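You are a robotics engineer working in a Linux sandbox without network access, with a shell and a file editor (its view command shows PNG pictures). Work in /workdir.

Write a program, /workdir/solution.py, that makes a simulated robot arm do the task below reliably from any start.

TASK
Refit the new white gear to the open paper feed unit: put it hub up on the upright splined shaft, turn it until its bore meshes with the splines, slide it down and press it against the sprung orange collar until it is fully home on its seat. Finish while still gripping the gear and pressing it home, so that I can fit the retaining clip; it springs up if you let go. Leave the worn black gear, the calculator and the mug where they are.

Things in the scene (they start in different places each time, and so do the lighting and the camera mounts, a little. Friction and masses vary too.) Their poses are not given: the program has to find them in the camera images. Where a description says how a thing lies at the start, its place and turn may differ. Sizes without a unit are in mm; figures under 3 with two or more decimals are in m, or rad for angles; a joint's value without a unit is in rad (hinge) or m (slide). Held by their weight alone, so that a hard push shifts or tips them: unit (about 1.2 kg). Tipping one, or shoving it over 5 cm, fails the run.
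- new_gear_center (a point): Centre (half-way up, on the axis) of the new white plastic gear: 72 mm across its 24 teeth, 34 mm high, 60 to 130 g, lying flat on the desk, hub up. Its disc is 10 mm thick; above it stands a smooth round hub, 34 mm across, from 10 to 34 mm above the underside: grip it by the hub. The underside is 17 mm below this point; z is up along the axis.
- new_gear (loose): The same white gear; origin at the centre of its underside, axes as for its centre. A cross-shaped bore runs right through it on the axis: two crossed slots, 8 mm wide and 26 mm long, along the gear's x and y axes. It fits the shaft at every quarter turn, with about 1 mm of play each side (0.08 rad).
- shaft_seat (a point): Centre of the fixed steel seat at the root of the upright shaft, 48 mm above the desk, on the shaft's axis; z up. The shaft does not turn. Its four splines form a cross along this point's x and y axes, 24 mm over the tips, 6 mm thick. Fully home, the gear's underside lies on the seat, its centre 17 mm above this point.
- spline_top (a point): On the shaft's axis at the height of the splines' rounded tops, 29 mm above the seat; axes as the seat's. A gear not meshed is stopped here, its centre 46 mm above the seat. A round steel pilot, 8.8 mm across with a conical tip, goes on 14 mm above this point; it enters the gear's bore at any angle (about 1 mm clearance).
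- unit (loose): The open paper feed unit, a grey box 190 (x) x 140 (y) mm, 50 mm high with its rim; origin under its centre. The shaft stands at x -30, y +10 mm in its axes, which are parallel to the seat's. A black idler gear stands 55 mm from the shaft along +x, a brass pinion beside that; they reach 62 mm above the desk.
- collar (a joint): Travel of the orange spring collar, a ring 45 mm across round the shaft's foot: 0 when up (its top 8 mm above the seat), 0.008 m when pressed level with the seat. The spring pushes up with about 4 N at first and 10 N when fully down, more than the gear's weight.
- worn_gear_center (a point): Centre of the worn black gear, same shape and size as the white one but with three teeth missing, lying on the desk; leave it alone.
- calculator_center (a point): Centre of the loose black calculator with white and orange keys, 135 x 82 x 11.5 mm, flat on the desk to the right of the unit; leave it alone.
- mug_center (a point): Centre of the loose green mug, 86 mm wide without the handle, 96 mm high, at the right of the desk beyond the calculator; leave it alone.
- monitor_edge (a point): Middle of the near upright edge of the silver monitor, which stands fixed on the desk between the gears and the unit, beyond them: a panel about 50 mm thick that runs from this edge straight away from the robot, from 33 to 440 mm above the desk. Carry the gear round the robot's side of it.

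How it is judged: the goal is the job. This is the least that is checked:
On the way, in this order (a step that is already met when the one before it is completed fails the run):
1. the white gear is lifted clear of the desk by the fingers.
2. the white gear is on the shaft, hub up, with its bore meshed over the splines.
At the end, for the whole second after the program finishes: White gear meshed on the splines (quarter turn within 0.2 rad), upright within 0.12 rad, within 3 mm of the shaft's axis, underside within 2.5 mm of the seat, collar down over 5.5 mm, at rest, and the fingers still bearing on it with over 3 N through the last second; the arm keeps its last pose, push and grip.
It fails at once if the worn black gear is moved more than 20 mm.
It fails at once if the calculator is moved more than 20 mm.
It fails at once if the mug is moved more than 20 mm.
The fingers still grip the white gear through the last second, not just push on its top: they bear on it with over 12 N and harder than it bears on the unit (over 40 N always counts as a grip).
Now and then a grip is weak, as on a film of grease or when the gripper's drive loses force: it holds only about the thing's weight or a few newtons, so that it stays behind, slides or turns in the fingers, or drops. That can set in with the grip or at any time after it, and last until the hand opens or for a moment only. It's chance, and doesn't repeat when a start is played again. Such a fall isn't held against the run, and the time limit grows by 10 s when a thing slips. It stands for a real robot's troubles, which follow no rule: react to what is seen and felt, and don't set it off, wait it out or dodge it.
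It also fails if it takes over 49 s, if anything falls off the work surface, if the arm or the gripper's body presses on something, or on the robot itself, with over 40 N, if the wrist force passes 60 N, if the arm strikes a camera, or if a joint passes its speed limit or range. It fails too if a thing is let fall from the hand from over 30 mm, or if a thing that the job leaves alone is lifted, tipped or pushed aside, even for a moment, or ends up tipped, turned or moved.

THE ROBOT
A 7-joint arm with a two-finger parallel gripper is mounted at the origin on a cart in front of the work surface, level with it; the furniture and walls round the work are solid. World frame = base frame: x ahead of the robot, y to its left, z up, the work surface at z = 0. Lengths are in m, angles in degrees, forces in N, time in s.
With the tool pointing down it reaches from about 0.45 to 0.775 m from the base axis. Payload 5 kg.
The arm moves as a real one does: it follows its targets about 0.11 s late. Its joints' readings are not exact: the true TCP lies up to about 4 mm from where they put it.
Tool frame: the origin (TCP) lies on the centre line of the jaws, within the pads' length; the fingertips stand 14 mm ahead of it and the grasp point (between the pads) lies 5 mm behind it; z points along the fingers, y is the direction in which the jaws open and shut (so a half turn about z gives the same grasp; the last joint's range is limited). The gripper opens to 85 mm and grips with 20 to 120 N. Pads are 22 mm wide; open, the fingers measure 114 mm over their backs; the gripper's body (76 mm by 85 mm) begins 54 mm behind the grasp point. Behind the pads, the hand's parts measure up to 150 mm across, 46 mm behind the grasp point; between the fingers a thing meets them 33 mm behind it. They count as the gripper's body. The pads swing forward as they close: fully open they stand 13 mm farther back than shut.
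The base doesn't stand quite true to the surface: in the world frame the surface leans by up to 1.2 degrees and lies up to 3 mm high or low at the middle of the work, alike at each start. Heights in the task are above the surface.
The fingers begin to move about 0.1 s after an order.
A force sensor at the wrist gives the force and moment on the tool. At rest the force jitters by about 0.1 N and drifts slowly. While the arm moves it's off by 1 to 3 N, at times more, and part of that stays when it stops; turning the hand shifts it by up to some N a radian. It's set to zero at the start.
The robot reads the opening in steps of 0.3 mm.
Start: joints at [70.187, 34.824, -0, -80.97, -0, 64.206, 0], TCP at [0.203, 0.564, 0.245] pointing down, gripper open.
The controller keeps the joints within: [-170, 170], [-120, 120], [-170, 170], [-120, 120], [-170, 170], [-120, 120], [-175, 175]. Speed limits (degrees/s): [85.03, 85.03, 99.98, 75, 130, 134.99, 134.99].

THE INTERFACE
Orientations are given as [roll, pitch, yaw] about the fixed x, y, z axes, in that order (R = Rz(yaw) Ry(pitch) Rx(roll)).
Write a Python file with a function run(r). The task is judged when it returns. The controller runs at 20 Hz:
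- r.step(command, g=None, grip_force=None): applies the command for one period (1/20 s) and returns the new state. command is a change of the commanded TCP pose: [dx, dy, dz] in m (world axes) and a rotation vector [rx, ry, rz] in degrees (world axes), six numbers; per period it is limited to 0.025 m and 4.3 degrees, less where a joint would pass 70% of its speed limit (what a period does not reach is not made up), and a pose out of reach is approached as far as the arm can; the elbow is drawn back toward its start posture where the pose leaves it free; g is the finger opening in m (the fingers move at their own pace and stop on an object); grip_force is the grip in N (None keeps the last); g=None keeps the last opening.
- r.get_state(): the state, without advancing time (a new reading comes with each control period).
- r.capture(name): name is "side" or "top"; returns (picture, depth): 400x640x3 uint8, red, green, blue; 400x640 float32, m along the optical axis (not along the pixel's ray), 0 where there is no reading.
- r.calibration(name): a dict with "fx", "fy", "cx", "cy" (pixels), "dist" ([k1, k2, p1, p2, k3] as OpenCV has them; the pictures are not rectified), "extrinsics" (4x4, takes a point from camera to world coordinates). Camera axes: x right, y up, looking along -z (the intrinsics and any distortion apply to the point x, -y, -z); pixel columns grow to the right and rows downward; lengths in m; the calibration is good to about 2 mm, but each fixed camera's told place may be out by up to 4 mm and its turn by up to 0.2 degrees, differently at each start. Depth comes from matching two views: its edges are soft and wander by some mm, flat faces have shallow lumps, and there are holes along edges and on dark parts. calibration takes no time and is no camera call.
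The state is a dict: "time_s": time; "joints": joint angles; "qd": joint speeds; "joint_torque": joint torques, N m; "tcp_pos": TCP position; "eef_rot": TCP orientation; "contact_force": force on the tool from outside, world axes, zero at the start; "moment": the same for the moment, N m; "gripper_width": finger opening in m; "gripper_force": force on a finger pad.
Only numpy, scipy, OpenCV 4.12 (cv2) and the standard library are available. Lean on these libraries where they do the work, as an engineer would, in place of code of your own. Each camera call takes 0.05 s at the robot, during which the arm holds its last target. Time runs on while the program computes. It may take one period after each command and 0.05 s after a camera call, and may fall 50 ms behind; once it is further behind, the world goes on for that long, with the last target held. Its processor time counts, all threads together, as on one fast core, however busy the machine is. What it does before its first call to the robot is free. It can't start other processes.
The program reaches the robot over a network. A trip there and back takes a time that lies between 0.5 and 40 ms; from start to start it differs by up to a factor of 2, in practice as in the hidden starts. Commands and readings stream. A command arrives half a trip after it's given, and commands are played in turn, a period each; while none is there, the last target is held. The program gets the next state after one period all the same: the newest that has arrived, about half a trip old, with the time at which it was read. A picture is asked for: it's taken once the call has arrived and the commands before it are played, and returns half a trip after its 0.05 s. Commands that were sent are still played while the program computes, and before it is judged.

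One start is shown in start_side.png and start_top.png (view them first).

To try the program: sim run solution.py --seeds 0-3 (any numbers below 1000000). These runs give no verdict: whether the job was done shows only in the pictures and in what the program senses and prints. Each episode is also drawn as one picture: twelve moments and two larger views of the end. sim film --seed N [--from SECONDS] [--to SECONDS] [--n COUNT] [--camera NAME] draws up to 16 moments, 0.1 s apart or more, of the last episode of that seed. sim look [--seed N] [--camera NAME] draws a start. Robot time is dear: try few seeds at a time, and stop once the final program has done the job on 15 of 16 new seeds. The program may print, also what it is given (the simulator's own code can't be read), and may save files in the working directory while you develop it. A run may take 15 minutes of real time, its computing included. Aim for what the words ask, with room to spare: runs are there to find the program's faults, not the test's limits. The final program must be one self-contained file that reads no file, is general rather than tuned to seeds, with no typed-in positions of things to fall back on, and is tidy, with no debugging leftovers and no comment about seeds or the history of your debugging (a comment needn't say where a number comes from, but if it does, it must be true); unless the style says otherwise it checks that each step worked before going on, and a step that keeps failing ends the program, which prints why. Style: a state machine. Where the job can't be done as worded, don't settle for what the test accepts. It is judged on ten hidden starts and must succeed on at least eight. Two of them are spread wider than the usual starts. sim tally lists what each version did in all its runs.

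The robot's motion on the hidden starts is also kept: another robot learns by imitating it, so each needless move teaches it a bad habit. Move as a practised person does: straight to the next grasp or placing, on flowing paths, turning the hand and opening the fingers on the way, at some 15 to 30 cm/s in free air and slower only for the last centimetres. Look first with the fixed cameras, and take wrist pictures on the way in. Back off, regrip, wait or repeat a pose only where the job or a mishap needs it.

View /workdir/start_side.png

View /workdir/start_top.png

```bash
cd /workdir; ls -la; sim --help; sim run --help; sim film --help; sim look --help; python3 -V; nproc
```

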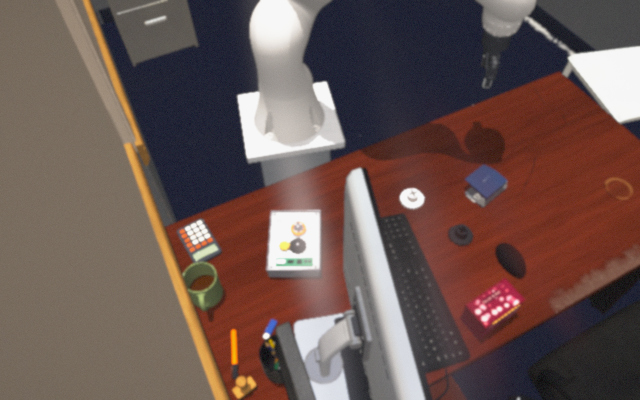

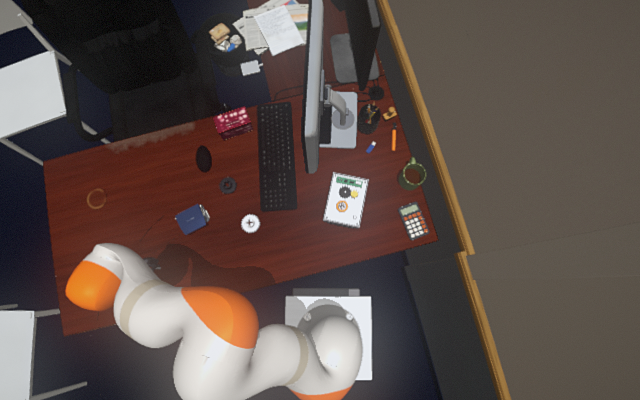

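```text
total 764
drwxr-xr-x  3 agent agent   4096 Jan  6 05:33 .
drwxr-xr-x 23 root  root    4096 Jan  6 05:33 ..
drwxr-xr-x  2 agent agent   4096 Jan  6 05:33 pics
-rw-r--r--  1 agent agent 393264 Jan  1  1970 start_side.png
-rw-r--r--  1 agent agent 370788 Jan  1  1970 start_top.png
usage: sim [-h] {run,look,film,tally} ...

positional arguments:
  {run,look,film,tally}

options:
  -h, --help            show this help message and exit
usage: sim run [-h] [--seeds SEEDS] [--film] program

positional arguments:
  program

options:
  -h, --help     show this help message and exit
  --seeds SEEDS
  --film
usage: sim film [-h] [--seed SEED] [--from START] [--to STOP] [--n N]
                [--camera CAMERA]

options:
  -h, --help       show this help message and exit
  --seed SEED
  --from START
  --to STOP
  --n N
  --camera CAMERA
usage: sim look [-h] [--seed SEED] [--camera CAMERA]

options:
  -h, --help       show this help message and exit
  --seed SEED
  --camera CAMERA
Python 3.13.15
4
```

```bash
cd /workdir; mkdir -p data; cat > grab.py <<'E'
import numpy as np, pickle, time, os
def run(r):
    d={'state':r.get_state()}
    for n in ('side','top'):
        d[n+'_cal']=r.calibration(n)
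        d[n]=[r.capture(n) for _ in range(4)]
    k=len(os.listdir('data'))
    pickle.dump(d,open(f'data/g{k}.pkl','wb'))
    print(k,d['state'],d['side_cal'],d['top_cal'],r.get_state()['time_s'])
E
sim run grab.py --seeds 0-3; ls data pics; sim tally
```

```text
seed 0: ran (1.75 s)
  peaks (forces smoothed over 0.04 s; joint_speed as a share of its limit): {'wrist_N': 0.04, 'joint_speed': 0.0}
  printed:
    3 {'time_s': 0.0, 'joints': array([ 7.01856092e+01,  3.48234243e+01,  3.30282776e-03, -8.09697200e+01,
           -4.68540875e-06,  6.42011773e+01,  3.25392345e-03]), 'qd': array([-0.04820858, -0.0108392 , -0.04478357,  0.00570495,  0.0154011 ,
            0.07310356,  0.00086064]), 'joint_torque': array([-7.31419302e-01, -5.82999996e+01, -7.53916874e-01,  2.39088879e+01,
           -6.69920789e-01,  2.61590822e-03,  2.88287647e-02]), 'tcp_pos': array([0.20336016, 0.56450457, 0.2453353 ]), 'eef_rot': array([-1.79998118e+02, -5.67834513e-03,  7.01850685e+01]), 'contact_force': array([0., 0., 0.]), 'moment': array([-0.00136607, -0.00088362, -0.00205479]), 'gripper_force': 0.0, 'gripper_width': 0.08552599999999999} {'fx': 510.52405648474013, 'fy': 510.52405648474013, 'cx': 326.88285389457235, 'cy': 195.59804862390553, 'dist': array([-0.05249817,  0.        ,  0.        ,  0.        ,  0.        ]), 'extrinsics': array([[ 0.17788428, -0.77215661,  0.6100257 ,  1.24154474],
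           [ 0.98400471,  0.14561325, -0.10262312, -0.1030377 ],
           [-0.0095867 ,  0.6185232 ,  0.78570805,  1.18765814],
           [ 0.        ,  0.        ,  0.        ,  1.        ]])} {'fx': 383.86300471059167, 'fy': 383.86300471059167, 'cx': 320.50541639437245, 'cy': 202.91150195847544, 'dist': array([-0.0851185,  0.       ,  0.       ,  0.       ,  0.       ]), 'extrinsics': array([[ 4.02239656e-03,  9.84651448e-01, -1.74485948e-01,
             2.35004587e-01],
           [-9.99991880e-01,  4.00368011e-03, -4.59260364e-04,
             5.96510735e-02],
           [ 2.46374535e-04,  1.74486378e-01,  9.84659557e-01,
             1.44999153e+00],
           [ 0.00000000e+00,  0.00000000e+00,  0.00000000e+00,
             1.00000000e+00]])} 0.45
seed 1: ran (1.76 s)
  peaks (forces smoothed over 0.04 s; joint_speed as a share of its limit): {'wrist_N': 0.04, 'joint_speed': 0.0}
  printed:
    1 {'time_s': 0.0, 'joints': array([ 7.01876947e+01,  3.48253356e+01,  3.94411452e-04, -8.09717959e+01,
            5.84442965e-04,  6.42066935e+01, -8.68221380e-04]), 'qd': array([-0.04130864,  0.00668417,  0.04523949,  0.04652463,  0.02132405,
            0.03728751,  0.01437887]), 'joint_torque': array([-7.27219071e-01, -5.82687459e+01, -7.38892080e-01,  2.39460919e+01,
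           -6.42080388e-01,  1.46195194e-02,  2.83394158e-02]), 'tcp_pos': array([0.20334752, 0.56445815, 0.24530223]), 'eef_rot': array([-1.79999249e+02,  3.82499806e-03,  7.01886324e+01]), 'contact_force': array([0., 0., 0.]), 'moment': array([ 0.00202768, -0.00463924,  0.00137257]), 'gripper_force': 0.0, 'gripper_width': 0.08552599999999999} {'fx': 510.52405648474013, 'fy': 510.52405648474013, 'cx': 326.88285389457235, 'cy': 195.59804862390553, 'dist': array([-0.05249817,  0.        ,  0.        ,  0.        ,  0.        ]), 'extrinsics': array([[ 0.15745356, -0.78067578,  0.60477574,  1.25934503],
           [ 0.98750398,  0.12859594, -0.09109869, -0.09788909],
           [-0.00665316,  0.61156226,  0.79116833,  1.21042035],
           [ 0.        ,  0.        ,  0.        ,  1.        ]])} {'fx': 383.86300471059167, 'fy': 383.86300471059167, 'cx': 320.50541639437245, 'cy': 202.91150195847544, 'dist': array([-0.0851185,  0.       ,  0.       ,  0.       ,  0.       ]), 'extrinsics': array([[-0.01909759,  0.98848675, -0.15009738,  0.23721938],
           [-0.99981336, -0.01844247,  0.00575552,  0.04821202],
           [ 0.00292109,  0.15017928,  0.98865447,  1.44704357],
           [ 0.        ,  0.        ,  0.        ,  1.        ]])} 0.4583
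seed 2: ran (1.73 s)
  peaks (forces smoothed over 0.04 s; joint_speed as a share of its limit): {'wrist_N': 0.04, 'joint_speed': 0.0}
  printed:
    2 {'time_s': 0.0, 'joints': array([ 7.01905018e+01,  3.48254070e+01,  1.73572124e-03, -8.09699145e+01,
           -1.68453197e-03,  6.42083667e+01,  5.21640166e-04]), 'qd': array([ 0.02839015,  0.0255104 ,  0.02257128, -0.02869437,  0.01549922,
            0.01321156, -0.00020675]), 'joint_torque': array([-7.31983130e-01, -5.82974332e+01, -7.85603209e-01,  2.39085470e+01,
           -6.61358504e-01,  4.73705249e-03, -4.97705540e-03]), 'tcp_pos': array([0.20331939, 0.56447531, 0.24531331]), 'eef_rot': array([1.79999475e+02, 3.68809177e-03, 7.01921380e+01]), 'contact_force': array([0., 0., 0.]), 'moment': array([ 0.00051066,  0.00266417, -0.00145101]), 'gripper_force': 0.0, 'gripper_width': 0.08552599999999999} {'fx': 510.52405648474013, 'fy': 510.52405648474013, 'cx': 326.88285389457235, 'cy': 195.59804862390553, 'dist': array([-0.05249817,  0.        ,  0.        ,  0.        ,  0.        ]), 'extrinsics': array([[ 0.20719673, -0.7694836 ,  0.60412292,  1.26380732],
           [ 0.97825952,  0.16853321, -0.12085063, -0.10416204],
           [-0.00882219,  0.61602886,  0.78767418,  1.20508589],
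           [ 0.        ,  0.        ,  0.        ,  1.        ]])} {'fx': 383.86300471059167, 'fy': 383.86300471059167, 'cx': 320.50541639437245, 'cy': 202.91150195847544, 'dist': array([-0.0851185,  0.       ,  0.       ,  0.       ,  0.       ]), 'extrinsics': array([[-0.02879045,  0.9852229 , -0.16884001,  0.22205799],
           [-0.9995407 , -0.02997413, -0.00446561,  0.04158443],
           [-0.00946045,  0.1686339 ,  0.98563335,  1.47384683],
           [ 0.        ,  0.        ,  0.        ,  1.        ]])} 0.4333
seed 3: ran (1.75 s)
  peaks (forces smoothed over 0.04 s; joint_speed as a share of its limit): {'wrist_N': 0.04, 'joint_speed': 0.0}
  printed:
    0 {'time_s': 0.0, 'joints': array([ 7.01884791e+01,  3.48250317e+01, -3.47264632e-04, -8.09701515e+01,
            3.39130590e-03,  6.42055947e+01,  1.17925793e-03]), 'qd': array([ 0.00376025,  0.03482291, -0.01501745, -0.01770822, -0.00736096,
           -0.02723843, -0.00636003]), 'joint_torque': array([-7.00252476e-01, -5.82840868e+01, -7.69285995e-01,  2.38800044e+01,
           -6.62171043e-01,  2.28774854e-02,  3.48621970e-02]), 'tcp_pos': array([0.20334128, 0.56448088, 0.24531575]), 'eef_rot': array([-1.79997145e+02,  7.77955161e-04,  7.01855391e+01]), 'contact_force': array([0., 0., 0.]), 'moment': array([-0.00134951, -0.00187606, -0.00286883]), 'gripper_force': 0.0, 'gripper_width': 0.08552599999999999} {'fx': 510.52405648474013, 'fy': 510.52405648474013, 'cx': 326.88285389457235, 'cy': 195.59804862390553, 'dist': array([-0.05249817,  0.        ,  0.        ,  0.        ,  0.        ]), 'extrinsics': array([[ 0.18544195, -0.78540867,  0.59054593,  1.2413715 ],
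           [ 0.98257077,  0.14032687, -0.12191415, -0.10750397],
           [ 0.01288297,  0.60286117,  0.79774209,  1.20169408],
           [ 0.        ,  0.        ,  0.        ,  1.        ]])} {'fx': 383.86300471059167, 'fy': 383.86300471059167, 'cx': 320.50541639437245, 'cy': 202.91150195847544, 'dist': array([-0.0851185,  0.       ,  0.       ,  0.       ,  0.       ]), 'extrinsics': array([[-0.01249463,  0.98748847, -0.15719541,  0.23748408],
           [-0.99988924, -0.01361027, -0.00602271,  0.04104438],
           [-0.00808682,  0.15710275,  0.98754915,  1.46899936],
           [ 0.        ,  0.        ,  0.        ,  1.        ]])} 0.45
4 run
data:
g0.pkl
g1.pkl
g2.pkl
g3.pkl

pics:
version 1, grab.py: 4 runs, on seeds 0-3; peak wrist force 0 N, highest fall 0 mm, largest shift of a thing to be left alone 0 mm
The program as it stands hasn't run.
```

```bash
cd /workdir; mv data/g3.pkl data/s0.pkl; mv data/g1.pkl data/s1.pkl; mv data/g2.pkl data/s2.pkl; mv data/g0.pkl data/s3.pkl
cat > viz.py <<'E'
import numpy as np, pickle, cv2,sys
def rect(img,cal,x0,x1,y0,y1,z,res,interp=cv2.INTER_CUBIC):
    xs=np.arange(x1,x0,-res); ys=np.arange(y1,y0,-res)
    X,Y=np.meshgrid(xs,ys,indexing='ij')
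    P=np.stack([X,Y,np.full_like(X,z)],-1)
    T=cal['extrinsics']; c=(P-T[:3,3])@T[:3,:3]
    a=c[...,0]/-c[...,2]; b=c[...,1]/c[...,2]
    f=1+cal['dist'][0]*(a*a+b*b)
    return cv2.remap(img,(cal['fx']*a*f+cal['cx']).astype('f4'),(cal['fy']*b*f+cal['cy']).astype('f4'),interp)
def cloud(d,cal):
    v,u=np.mgrid[:400,:640]
    K=np.array([[cal['fx'],0,cal['cx']],[0,cal['fy'],cal['cy']],[0,0,1]])
    n=cv2.undistortPoints(np.stack([u,v],-1).reshape(-1,1,2).astype('f8'),K,cal['dist']).reshape(400,640,2)
    c=np.stack([n[...,0]*d,-n[...,1]*d,-d],-1); T=cal['extrinsics']
    return c@T[:3,:3].T+T[:3,3]
if __name__=='__main__':
    rows=[]
    for s in range(4):
        d=pickle.load(open(f'data/s{s}.pkl','rb')); row=[]
        for n in('top','side'):
            im=d[n][0][0]; cal=d[n+'_cal']
            row.append(rect(im,cal,.35,.8,-.4,.5,.03,.0015))
            z=cloud(d[n][0][1],cal)[...,2].astype('f4')
            zz=rect(z,cal,.35,.8,-.4,.5,.03,.0015,cv2.INTER_NEAREST)
            row.append(cv2.applyColorMap(np.clip((zz+.02)/.12*255,0,255).astype('u1'),cv2.COLORMAP_JET)[...,::-1])
        rows.append(np.hstack([row[0],row[1],row[2]]))
    cv2.imwrite('v.png',np.vstack(rows)[...,::-1])
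E
python3 viz.py
```

View /workdir/v.png

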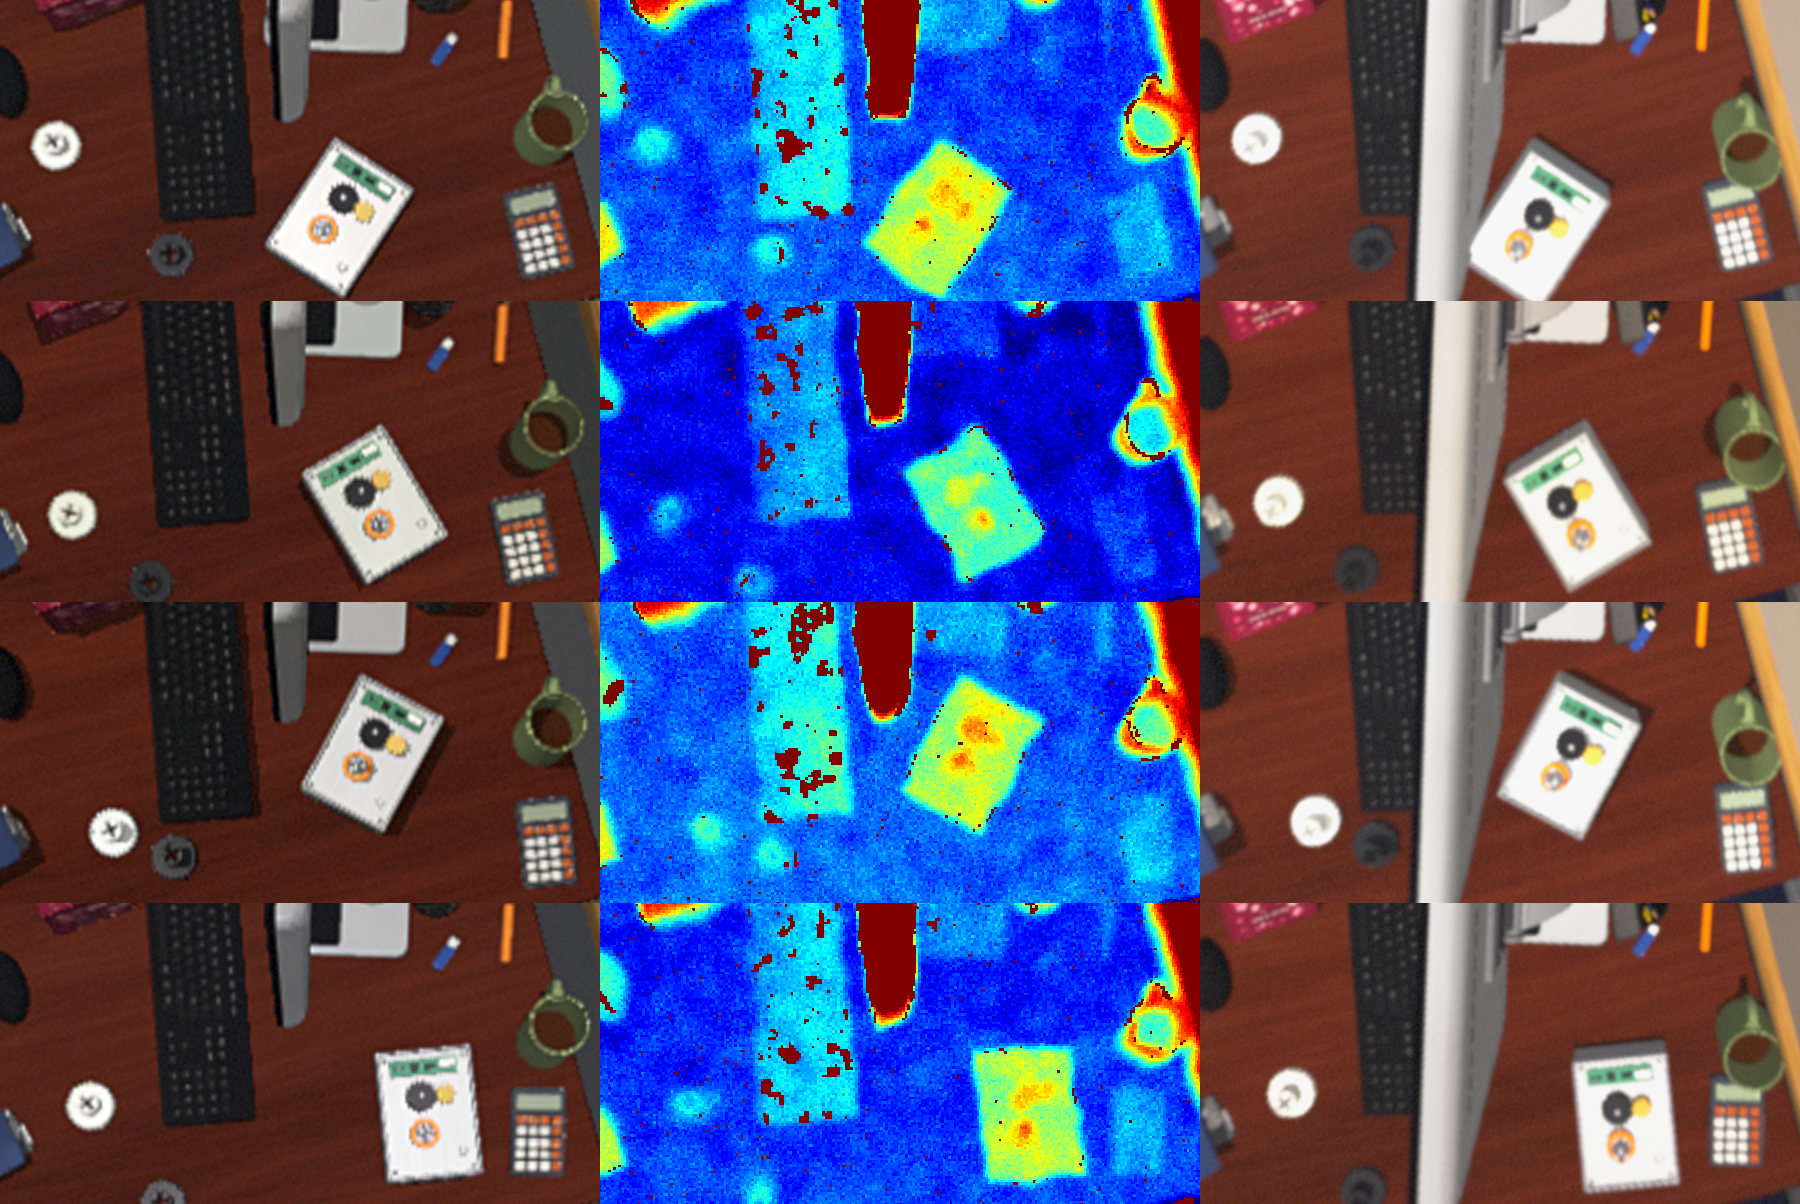

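```bash
cd /workdir; cat > viz2.py <<'E'
from viz import *
G=[(0.583,0.417),(.478,.392),(.455,.33),(.497,.365)]
U=[(0.457,0.016),(.465,-.068),(.553,-.036),(.453,-.138)]
rows=[]
for s in range(4):
    d=pickle.load(open(f'data/s{s}.pkl','rb')); row=[]
    for n in('top','side'):
        im=np.mean([a[0] for a in d[n]],0).astype('u1'); cal=d[n+'_cal']
        x,y=G[s]; row.append(rect(im,cal,x-.06,x+.06,y-.06,y+.06,.034,.0004)[:300,:300])
        x,y=U[s]; row.append(rect(im,cal,x-.12,x+.15,y-.135,y+.135,.05,.0009)[:300,:300])
        x,y=U[s]; row.append(rect(im,cal,x-.06,x+.06,y-.06,y+.06,.056,.0004)[:300,:300])
    rows.append(np.hstack(row))
cv2.imwrite('v.png',np.vstack(rows)[...,::-1])
E
python3 viz2.py; sim look --seed 0; sim look --seed 0 --camera xx
```

View /workdir/v.png

```text
picture: /workdir/pics/look_1.png
refused: cameras: side, top
```

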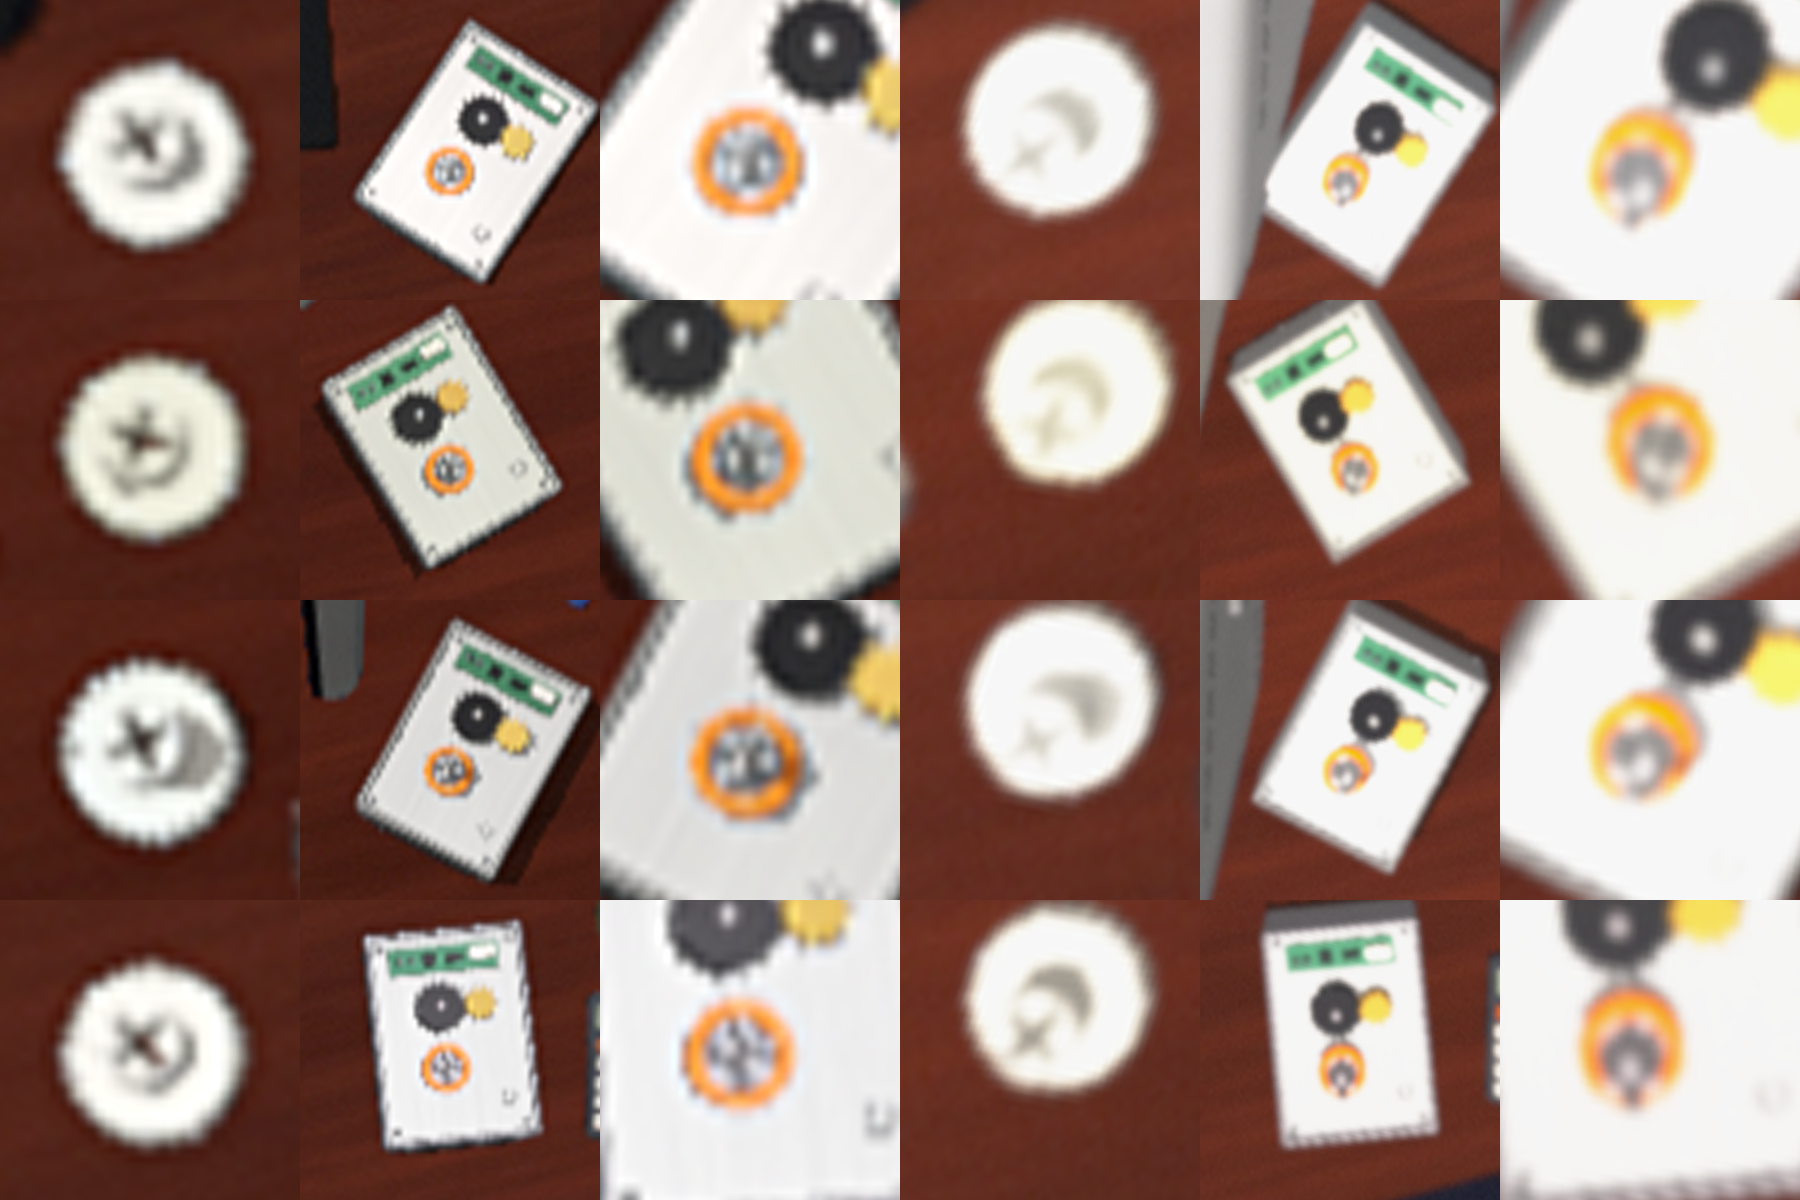

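```bash
cd /workdir; cat > plane.py <<'E'
from viz import *
rows=[]
for s in range(4):
    d=pickle.load(open(f'data/s{s}.pkl','rb'));row=[]
    for n in('top','side'):
      for k in range(2):
        im,dep=d[n][k]; P=cloud(dep,d[n+'_cal']); f=im.astype('f4')
        m=(dep>0)&(abs(P[...,2])<.03)&(P[...,0]>.3)&(P[...,0]<.9)&(abs(P[...,1]-.15)<.6)&(f[...,0]>1.6*f[...,1])&(f[...,0]>1.6*f[...,2])
        m=cv2.erode(m.astype('u1'),np.ones((5,5)))>0
        Q=P[m]; A=np.c_[Q[:,0]-.5,Q[:,1]-.15,np.ones(len(Q))]; w=np.ones(len(Q),bool)
        for i in range(3):
            c=np.linalg.lstsq(A[w],Q[w,2],rcond=None)[0]; e=Q[:,2]-A@c; w=abs(e)<2.5*e[w].std()
        print(s,n,np.degrees(c[:2]).round(2),(c[2]*1e3).round(1),(e[w].std()*1e3).round(2),m.sum())
      E=P[...,2]-(c[0]*(P[...,0]-.5)+c[1]*(P[...,1]-.15)+c[2])
      row.append(cv2.applyColorMap(np.clip(E/.01*128+128,0,255).astype('u1'),cv2.COLORMAP_JET))
      if n=='top':
        mm=(dep>0)&(P[...,2]>.3)&(P[...,2]<.5)&(P[...,0]>.45)&(P[...,0]<.9)&(abs(P[...,1])<.25)
        Q=P[mm]; print('  mon',np.percentile(Q[:,0],[0,1,3]).round(3),np.percentile(Q[Q[:,0]<.7,1],[1,50,99]).round(3),np.percentile(Q[Q[:,0]>.8,1],[1,50,99]).round(3),np.percentile(Q[:,2],[50,90]).round(3))
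    rows.append(np.hstack(row))
cv2.imwrite('v.png',np.vstack(rows))
E
python3 plane.py
```

View /workdir/v.png

```text
0 top [-0.74  0.12] 4.1 3.88 20371
0 top [-0.75  0.1 ] 4.5 3.9 20112
  mon [0.613 0.614 0.616] [0.039 0.063 0.083] [0.031 0.055 0.078] [0.433 0.439]
0 side [-0.84  0.22] 0.1 3.37 31468
0 side [-0.92  0.25] 0.2 3.3 31004
1 top [-0.62  0.24] -7.2 3.82 19928
1 top [-0.64  0.26] -7.1 3.83 19852
  mon [0.61  0.611 0.613] [0.044 0.065 0.085] [0.032 0.059 0.084] [0.424 0.429]
1 side [-0.81  0.12] -2.5 3.47 30637
1 side [-0.84  0.09] -2.3 3.52 30457
2 top [-0.58  0.18] 6.8 3.98 19479
2 top [-0.59  0.2 ] 6.6 3.95 19512
  mon [0.614 0.616 0.616] [0.045 0.064 0.087] [0.029 0.055 0.08 ] [0.435 0.44 ]
2 side [-0.72  0.32] 0.7 3.38 29601
2 side [-0.57  0.33] 0.6 3.4 29793
3 top [-0.72 -0.05] 0.9 3.89 19429
3 top [-0.83 -0.02] 1.1 3.97 19564
  mon [0.608 0.611 0.613] [0.037 0.06  0.085] [0.028 0.052 0.077] [0.431 0.438]
3 side [-0.72 -0.08] 6.2 3.44 31498
3 side [-0.82 -0.08] 6.3 3.36 31162
```

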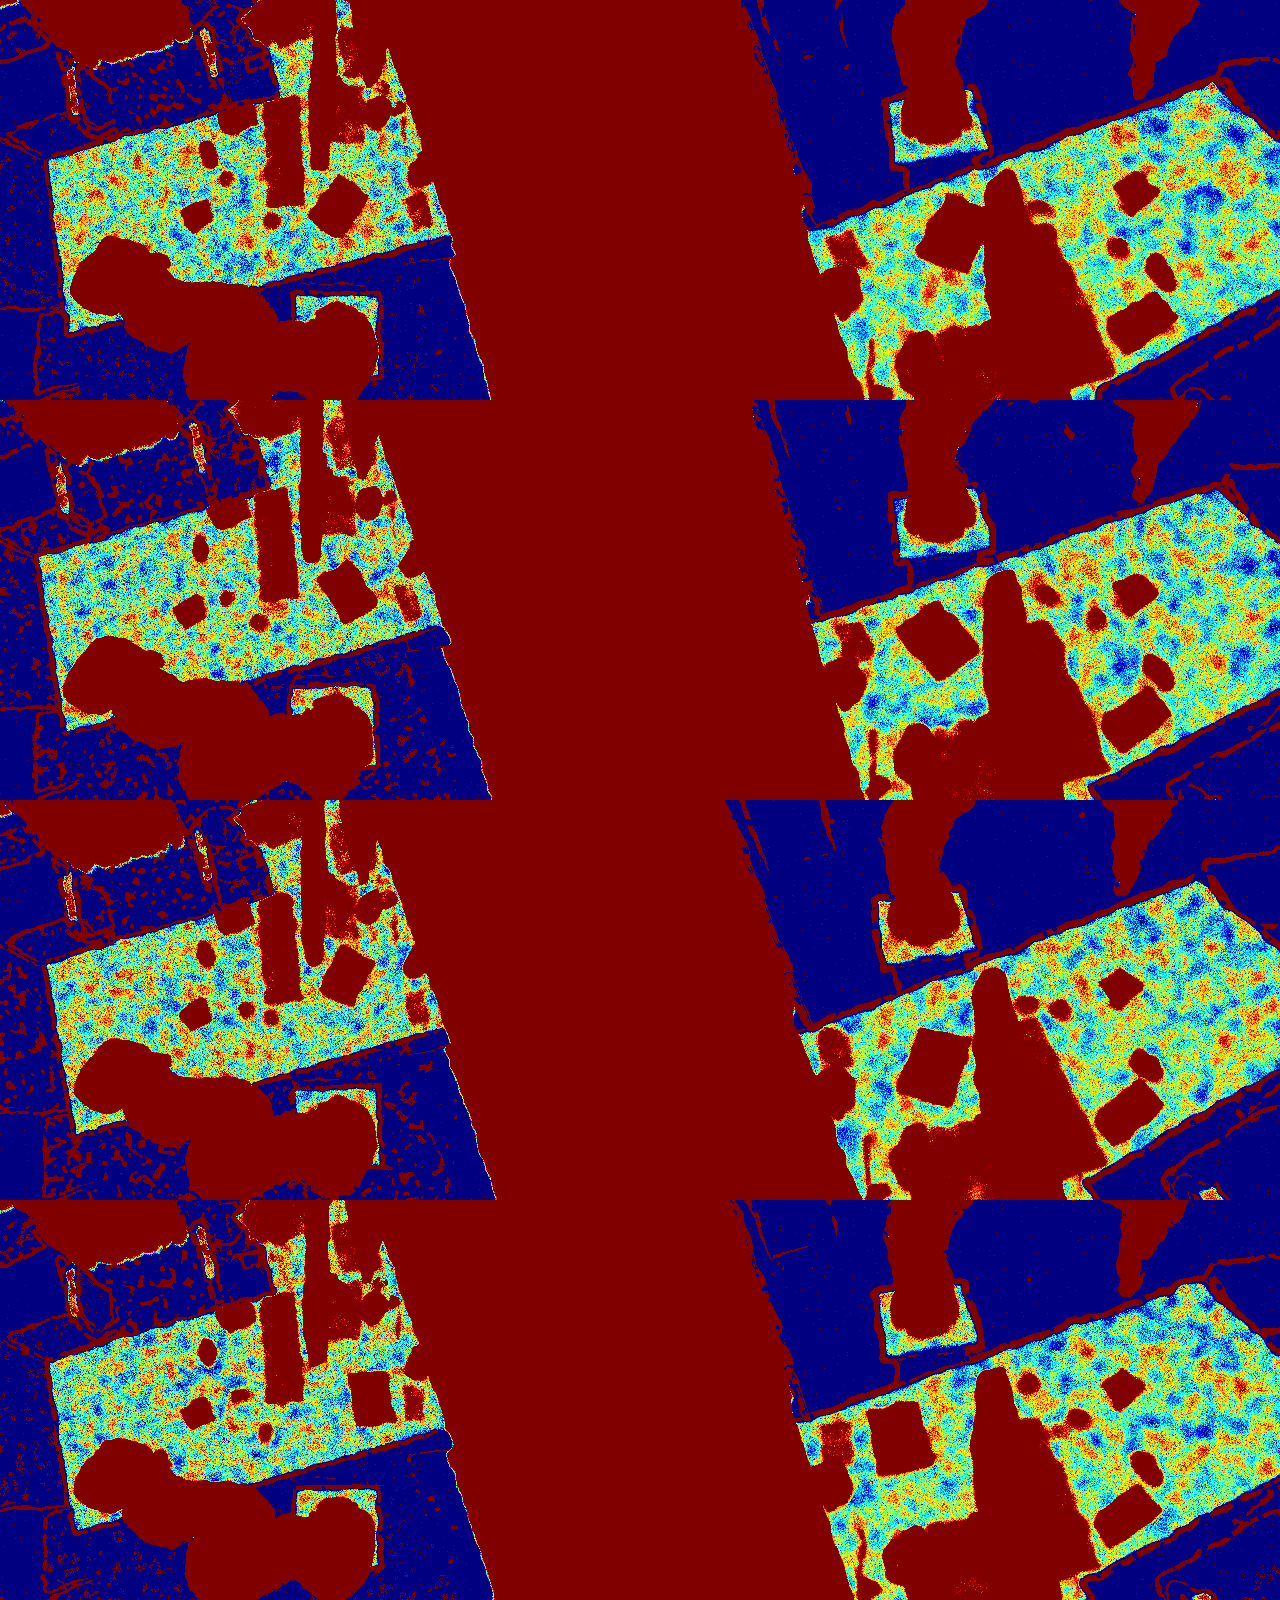

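```bash
cd /workdir; cat > percep.py <<'E'
import cv2
import numpy as np
from scipy import interpolate, ndimage, optimize
from scipy.spatial.transform import Rotation

cv2.setNumThreads(1)

# Gear, from its underside (m).
GEAR_RADIUS = 0.036
DISC_TOP = 0.010
HUB_TOP = 0.034
HUB_RADIUS = 0.017
SLOT_HALF_LENGTH = 0.013
SLOT_HALF_WIDTH = 0.004
# Unit, above the desk (m).
SEAT = 0.048
COLLAR_TOP = SEAT + 0.008
SPLINE_TOP = SEAT + 0.029
PILOT_TIP = SPLINE_TOP + 0.014
RIM_TOP = 0.050
IDLER_TOP = 0.062
COLLAR_RADIUS = 0.0225
IDLER_DISTANCE = 0.055
UNIT_SIZE = np.array([0.190, 0.140])
SHAFT_IN_UNIT = np.array([-0.030, 0.010])
# The part of the desk that the arm can work on: x range, y range (m).
WORK_AREA = ((0.22, 0.86), (-0.50, 0.72))
QUARTER = np.pi / 2


def heading(angle):
    return np.stack([np.cos(angle), np.sin(angle)], -1)


def turned(xy, angle):
    c, s = np.cos(angle), np.sin(angle)
    return np.asarray(xy) @ np.array([[c, s], [-s, c]])


def wrap(angle, period):
    return (angle + period / 2) % period - period / 2


class Camera:
    def __init__(self, calibration):
        self.focal = np.array([calibration["fx"], calibration["fy"]])
        self.centre = np.array([calibration["cx"], calibration["cy"]])
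        self.dist = np.asarray(calibration["dist"], float)
        self.pose = np.asarray(calibration["extrinsics"], float) @ np.diag([1, -1, -1, 1])
        matrix = np.array([[self.focal[0], 0, self.centre[0]], [0, self.focal[1], self.centre[1]], [0, 0, 1]])
        pixels = np.mgrid[:400:2, :640:2][::-1].transpose(1, 2, 0).astype(float)
        rays = cv2.undistortPoints(pixels.reshape(-1, 1, 2), matrix, self.dist).reshape(pixels.shape)
        self.rays = np.dstack([rays, np.ones(rays.shape[:2])]).astype(np.float32)

    def cloud(self, depth):
        """Points of every second pixel; NaN where there is no reading."""
        depth = np.where(depth[::2, ::2] > 0, depth[::2, ::2], np.nan)
        return (self.rays * depth[..., None]) @ self.pose[:3, :3].T + self.pose[:3, 3]

    def sample(self, image, xy, z, interpolation=cv2.INTER_CUBIC):
        """The image's values where it shows the points xy (rows x columns x 2) at height z."""
        points = np.dstack([xy, np.broadcast_to(z, xy.shape[:2])])
        local = (points - self.pose[:3, 3]) @ self.pose[:3, :3]
        x, y = local[..., 0] / local[..., 2], local[..., 1] / local[..., 2]
        k1, k2, p1, p2, k3 = self.dist
        rr = x * x + y * y
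        radial = 1 + rr * (k1 + rr * (k2 + rr * k3))
        u = (x * radial + 2 * p1 * x * y + p2 * (rr + 2 * x * x)) * self.focal[0] + self.centre[0]
        v = (y * radial + 2 * p2 * x * y + p1 * (rr + 2 * y * y)) * self.focal[1] + self.centre[1]
        return cv2.remap(image, u.astype(np.float32), v.astype(np.float32), interpolation)

    def lean(self, xy, z):
        """Sideways shift of the line of sight towards the camera, per metre of height."""
        return (self.pose[:2, 3] - xy) / (self.pose[2, 3] - z)


def grid(x_range, y_range, pitch):
    return np.stack(np.meshgrid(np.arange(*x_range, pitch), np.arange(*y_range, pitch), indexing="ij"), -1)


def patch(centre, half, pitch):
    n = int(round(half / pitch))
    return centre + pitch * np.mgrid[-n:n + 1, -n:n + 1].transpose(1, 2, 0)


def in_work_area(points):
    (x0, x1), (y0, y1) = WORK_AREA
    return (points[..., 0] > x0) & (points[..., 0] < x1) & (points[..., 1] > y0) & (points[..., 1] < y1)


def desk_plane(camera, picture, depth):
    """(slope x, slope y, height in the middle of the work area) of the red-brown desk top."""
    points = camera.cloud(depth)
    colour = picture[::2, ::2].astype(np.float32)
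    wood = (colour[..., 0] > 1.4 * np.maximum(colour[..., 1], colour[..., 2])) & (np.abs(points[..., 2]) < 0.03)
    points = points[ndimage.binary_erosion(wood & in_work_area(points), np.ones((3, 3)))]
    design = np.column_stack([points[:, :2] - np.mean(WORK_AREA, 1), np.ones(len(points))])
    keep = np.ones(len(points), bool)
    for _ in range(3):
        plane = np.linalg.lstsq(design[keep], points[keep, 2], rcond=None)[0]
        error = points[:, 2] - design @ plane
        keep = np.abs(error) < 2.5 * error[keep].std()
    return plane


def whiteness(picture):
    return np.minimum(np.minimum(picture[..., 0], picture[..., 1]), picture[..., 2]).astype(np.float32)


def orangeness(picture):
    return picture[..., 0].astype(np.float32) - picture[..., 2]


def fit_circle(points, centre, radius):
    fit = optimize.least_squares(lambda p: np.linalg.norm(points - p[:2], axis=1) - p[2], [*centre, radius],
                                 loss="cauchy", f_scale=0.0006, x_scale=0.001, max_nfev=15)
    return fit.x[:2], fit.x[2], np.mean(np.abs(fit.fun) < 0.0015)


def falling_edges(profiles, radii):
    """For each profile, the place of its steepest fall, and how steep that is."""
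    fall = np.maximum(-ndimage.gaussian_filter1d(profiles, 0.001 / (radii[1] - radii[0]), axis=1, order=1, mode="nearest"), 0)
    weights = np.maximum(fall - 0.6 * fall.max(1, keepdims=True), 1e-9)
    weights *= np.abs(radii - radii[fall.argmax(1), None]) < 0.004
    return weights @ radii / weights.sum(1), fall.max(1)


def round_outline(camera, image, centre, radius, z, angles, span=0.008):
    """Centre, radius and share of inliers of a bright round thing's outline; z may differ by angle."""
    radii = np.arange(radius - span, radius + span, 0.0005)
    rays = heading(angles)
    z = np.broadcast_to(z, angles.shape)[:, None]
    for _ in range(2):
        edges, _ = falling_edges(camera.sample(image, centre + rays[:, None] * radii[:, None], z), radii)
        centre, found, share = fit_circle(centre + rays * edges[:, None], centre, radius)
    return centre, found, share


def ring_response(image, pitch, inner, outer, surround):
    """Mean of the image on a ring less its mean just outside it."""
    distance = np.linalg.norm(patch(0, surround, pitch), axis=-1)
    ring = (distance >= inner) & (distance <= outer)
    around = (distance > outer + 0.004) & (distance <= surround)
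    return cv2.filter2D(image, -1, (ring / ring.sum() - around / around.sum()).astype(np.float32))
E
cat > t1.py <<'E'
from percep import *
import pickle,time
for s in range(4):
    d=pickle.load(open(f'data/s{s}.pkl','rb'))
    cams={n:Camera(d[n+'_cal']) for n in('top','side')}
    t=time.process_time()
    pl=np.mean([desk_plane(cams[n],*d[n][0]) for n in cams],0); pl[2]*=.3
    print(s,pl,time.process_time()-t)
    nrm=np.array([-pl[0],-pl[1],1]); R=Rotation.align_vectors([nrm],[[0,0,1]])[0].as_matrix()
    D=np.eye(4);D[:3,:3]=R;D[2,3]=pl[2]-pl[:2]@np.mean(WORK_AREA,1)
    for c in cams.values(): c.pose=np.linalg.inv(D)@c.pose
    G=grid(*WORK_AREA,.003)
    w=cams['top'].sample(whiteness(d['top'][0][0]),G,.01)
    rr=ring_response(w,.003,.02,.032,.05); i=np.unravel_index(rr.argmax(),rr.shape); g=G[i]
    r2=rr.copy(); r2[np.linalg.norm(G-g,axis=-1)<.05]=0
    print(' gear',g,rr.max(),r2.max())
    o=cams['top'].sample(orangeness(d['top'][0][0]),G,COLLAR_TOP)
    rr=ring_response(o,.003,.016,.021,.034)-np.maximum(cv2.blur(o,(5,5)),0); i=np.unravel_index(rr.argmax(),rr.shape); c=G[i]
    r2=rr.copy(); r2[np.linalg.norm(G-c,axis=-1)<.03]=0
    print(' collar',c,rr.max(),r2.max(),time.process_time()-t)
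    A=np.arange(0,2*np.pi,np.pi/24)
    for n in cams:
      for k in range(2):
        im=d[n][k][0];cam=cams[n]
        l=cam.lean(g,0); z=np.where(heading(A)@l>0,.002,.01)
        a=round_outline(cam,whiteness(im),g,.034,z,A)
        z=np.where(heading(A)@cam.lean(c,0)>0,SEAT,COLLAR_TOP)
        b=round_outline(cam,orangeness(im),c,.0225,z,A,.006)
        print('  ',n,(a[0]*1e3).round(1),round(a[1]*1e3,1),round(a[2],2),'|',(b[0]*1e3).round(1),round(b[1]*1e3,1),round(b[2],2))
E
python3 t1.py
```

```text
0 [-0.01299355  0.00269857  0.00041713] 0.008911796000000027
 gear [0.586 0.421] 197.48236 101.10647
 collar [0.451 0.019] 150.88426 23.263786 0.030118781999999955
   top [587.8 422.2] 35.3 0.88 | [451.9  17.5] 21.0 1.0
   top [587.7 422.2] 35.3 0.9 | [451.9  17.5] 21.0 1.0
   side [579.4 426.2] 35.7 1.0 | [447.2  20.4] 20.0 0.94
   side [579.6 426.2] 35.7 1.0 | [447.1  20.3] 20.1 0.92
1 [-0.01361993  0.0032934  -0.00161116] 0.005694133999999962
 gear [0.484 0.397] 184.4467 91.52326
 collar [ 0.463 -0.068] 153.96362 17.817915 0.021922316999999913
   top [483.9 397.8] 35.1 0.92 | [462.  -66.9] 21.2 1.0
   top [483.8 397.9] 35.1 0.9 | [462.  -66.9] 21.3 1.0
   side [484.3 393.2] 35.2 0.92 | [462.4 -71.5] 20.5 0.94
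   side [484.3 393.3] 35.1 0.9 | [462.5 -71.5] 20.5 0.92
2 [-0.01207343  0.00436723  0.00094266] 0.0054579939999999105
 gear [0.457 0.334] 195.89183 96.479805
 collar [ 0.547 -0.035] 156.93677 20.9134 0.01941821499999996
   top [458.2 334.9] 35.4 0.96 | [548.2 -34.2] 21.2 1.0
   top [458.2 334.9] 35.4 0.96 | [548.3 -34.2] 21.2 1.0
   side [457.9 335.1] 35.9 0.98 | [550.2 -31.8] 19.7 0.94
   side [457.9 335.1] 36.0 0.98 | [550.2 -31.8] 19.7 0.92
3 [-0.01180831 -0.00117085  0.000935  ] 0.005320884000000081
 gear [0.499 0.37 ] 205.00603 99.96539
 collar [ 0.451 -0.134] 152.84753 24.536972 0.01928345500000006
   top [500. 370.] 35.4 0.98 | [ 451.  -133.9] 21.1 1.0
   top [500.1 370.1] 35.3 0.98 | [ 451.  -133.9] 21.1 1.0
   side [500.8 372.8] 34.7 0.88 | [ 451.5 -130.3] 20.7 1.0
   side [500.8 372.9] 34.8 0.85 | [ 451.5 -130.3] 20.7 1.0
```

```bash
cd /workdir; cat >> percep.py <<'E'


def cross_scores(camera, picture, centre, angles):
    """How well a dark cross on the hub's top matches the picture, for each angle."""
    pitch = 0.001
    view = camera.sample(picture.astype(np.float32).mean(2), patch(centre, 0.018, pitch), HUB_TOP)
    offsets = patch(0, 0.015, pitch)
    face = (np.linalg.norm(offsets, axis=-1) <= 0.015).astype(np.float32)
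    scores = []
    for angle in angles:
        local = np.abs(turned(offsets, -angle))
        inside = np.minimum(SLOT_HALF_WIDTH - local.min(-1), SLOT_HALF_LENGTH - local.max(-1))
        cross = cv2.GaussianBlur(np.clip(inside / pitch + 0.5, 0, 1).astype(np.float32), (0, 0), 1.8)
        scores.append(np.nan_to_num(cv2.matchTemplate(view, 1 - cross, cv2.TM_CCOEFF_NORMED, mask=face)).max())
    return np.array(scores)
E
cat >> t1.py <<'E'
        an=np.radians(np.arange(0,90,3)); t0=time.process_time(); sc=cross_scores(cam,im,a[0],an)
        h=np.angle(np.sum(sc*np.exp(4j*an)))/4
        v=im.max(2).astype('f4'); B=np.radians(np.arange(0,360,5))
        pr=cam.sample(v,b[0]+heading(B)[:,None]*np.arange(.042,.068,.002)[:,None],IDLER_TOP).mean(1)
        y0=B[ndimage.gaussian_filter1d(pr,2,mode='wrap').argmin()]
        z=np.where(heading(A)@cam.lean(c,0)>0,SEAT+.002,IDLER_TOP)
        idl=round_outline(cam,-v,b[0]+.055*heading(y0),.02,z,A,.007); e=idl[0]-b[0]
        print('      cross',np.degrees(an[sc.argmax()]).round(),np.degrees(h).round(1)%90,sc.max().round(2),sc.min().round(2),round(time.process_time()-t0,3),'idler',np.degrees(y0).round(),np.degrees(np.arctan2(e[1],e[0])).round(1),np.linalg.norm(e).round(4),idl[1].round(4),idl[2].round(2))
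E
python3 t1.py | grep -E "cross|gear"
```

```text
 gear [0.586 0.421] 197.48236 101.10647
      cross 33.0 34.0 0.91 0.47 0.042 idler 325.0 -34.7 0.0542 0.0207 0.9
      cross 33.0 34.1 0.91 0.47 0.042 idler 325.0 -34.7 0.0542 0.0207 0.9
      cross 36.0 34.8 0.77 0.5 0.042 idler 330.0 -32.2 0.0574 0.0198 0.98
      cross 36.0 34.9 0.78 0.5 0.043 idler 330.0 -32.1 0.0576 0.0198 0.98
 gear [0.484 0.397] 184.4467 91.52326
      cross 75.0 73.9 0.9 0.45 0.042 idler 35.0 32.7 0.0531 0.0223 0.83
      cross 75.0 73.9 0.9 0.45 0.043 idler 35.0 32.7 0.0531 0.0223 0.79
      cross 75.0 74.9 0.86 0.5 0.043 idler 25.0 29.1 0.0586 0.0199 0.81
      cross 75.0 74.7 0.86 0.5 0.043 idler 25.0 29.0 0.0585 0.02 0.83
 gear [0.457 0.334] 195.89183 96.479805
      cross 27.0 25.7 0.92 0.45 0.043 idler 330.0 -28.0 0.0532 0.0209 0.79
      cross 27.0 25.8 0.92 0.45 0.043 idler 330.0 -28.2 0.0532 0.0209 0.79
      cross 27.0 25.5 0.78 0.53 0.041 idler 335.0 -26.4 0.0579 0.0199 0.83
      cross 27.0 25.5 0.78 0.53 0.042 idler 335.0 -26.4 0.0579 0.02 0.85
 gear [0.499 0.37 ] 205.00603 99.96539
      cross 42.0 43.0 0.89 0.42 0.044 idler 10.0 7.7 0.0536 0.0214 0.77
      cross 42.0 43.1 0.89 0.42 0.043 idler 10.0 7.8 0.0537 0.0213 0.83
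      cross 42.0 42.3 0.86 0.47 0.042 idler 5.0 5.1 0.0589 0.0206 0.98
      cross 42.0 42.5 0.86 0.47 0.041 idler 5.0 5.2 0.059 0.0206 0.98
```

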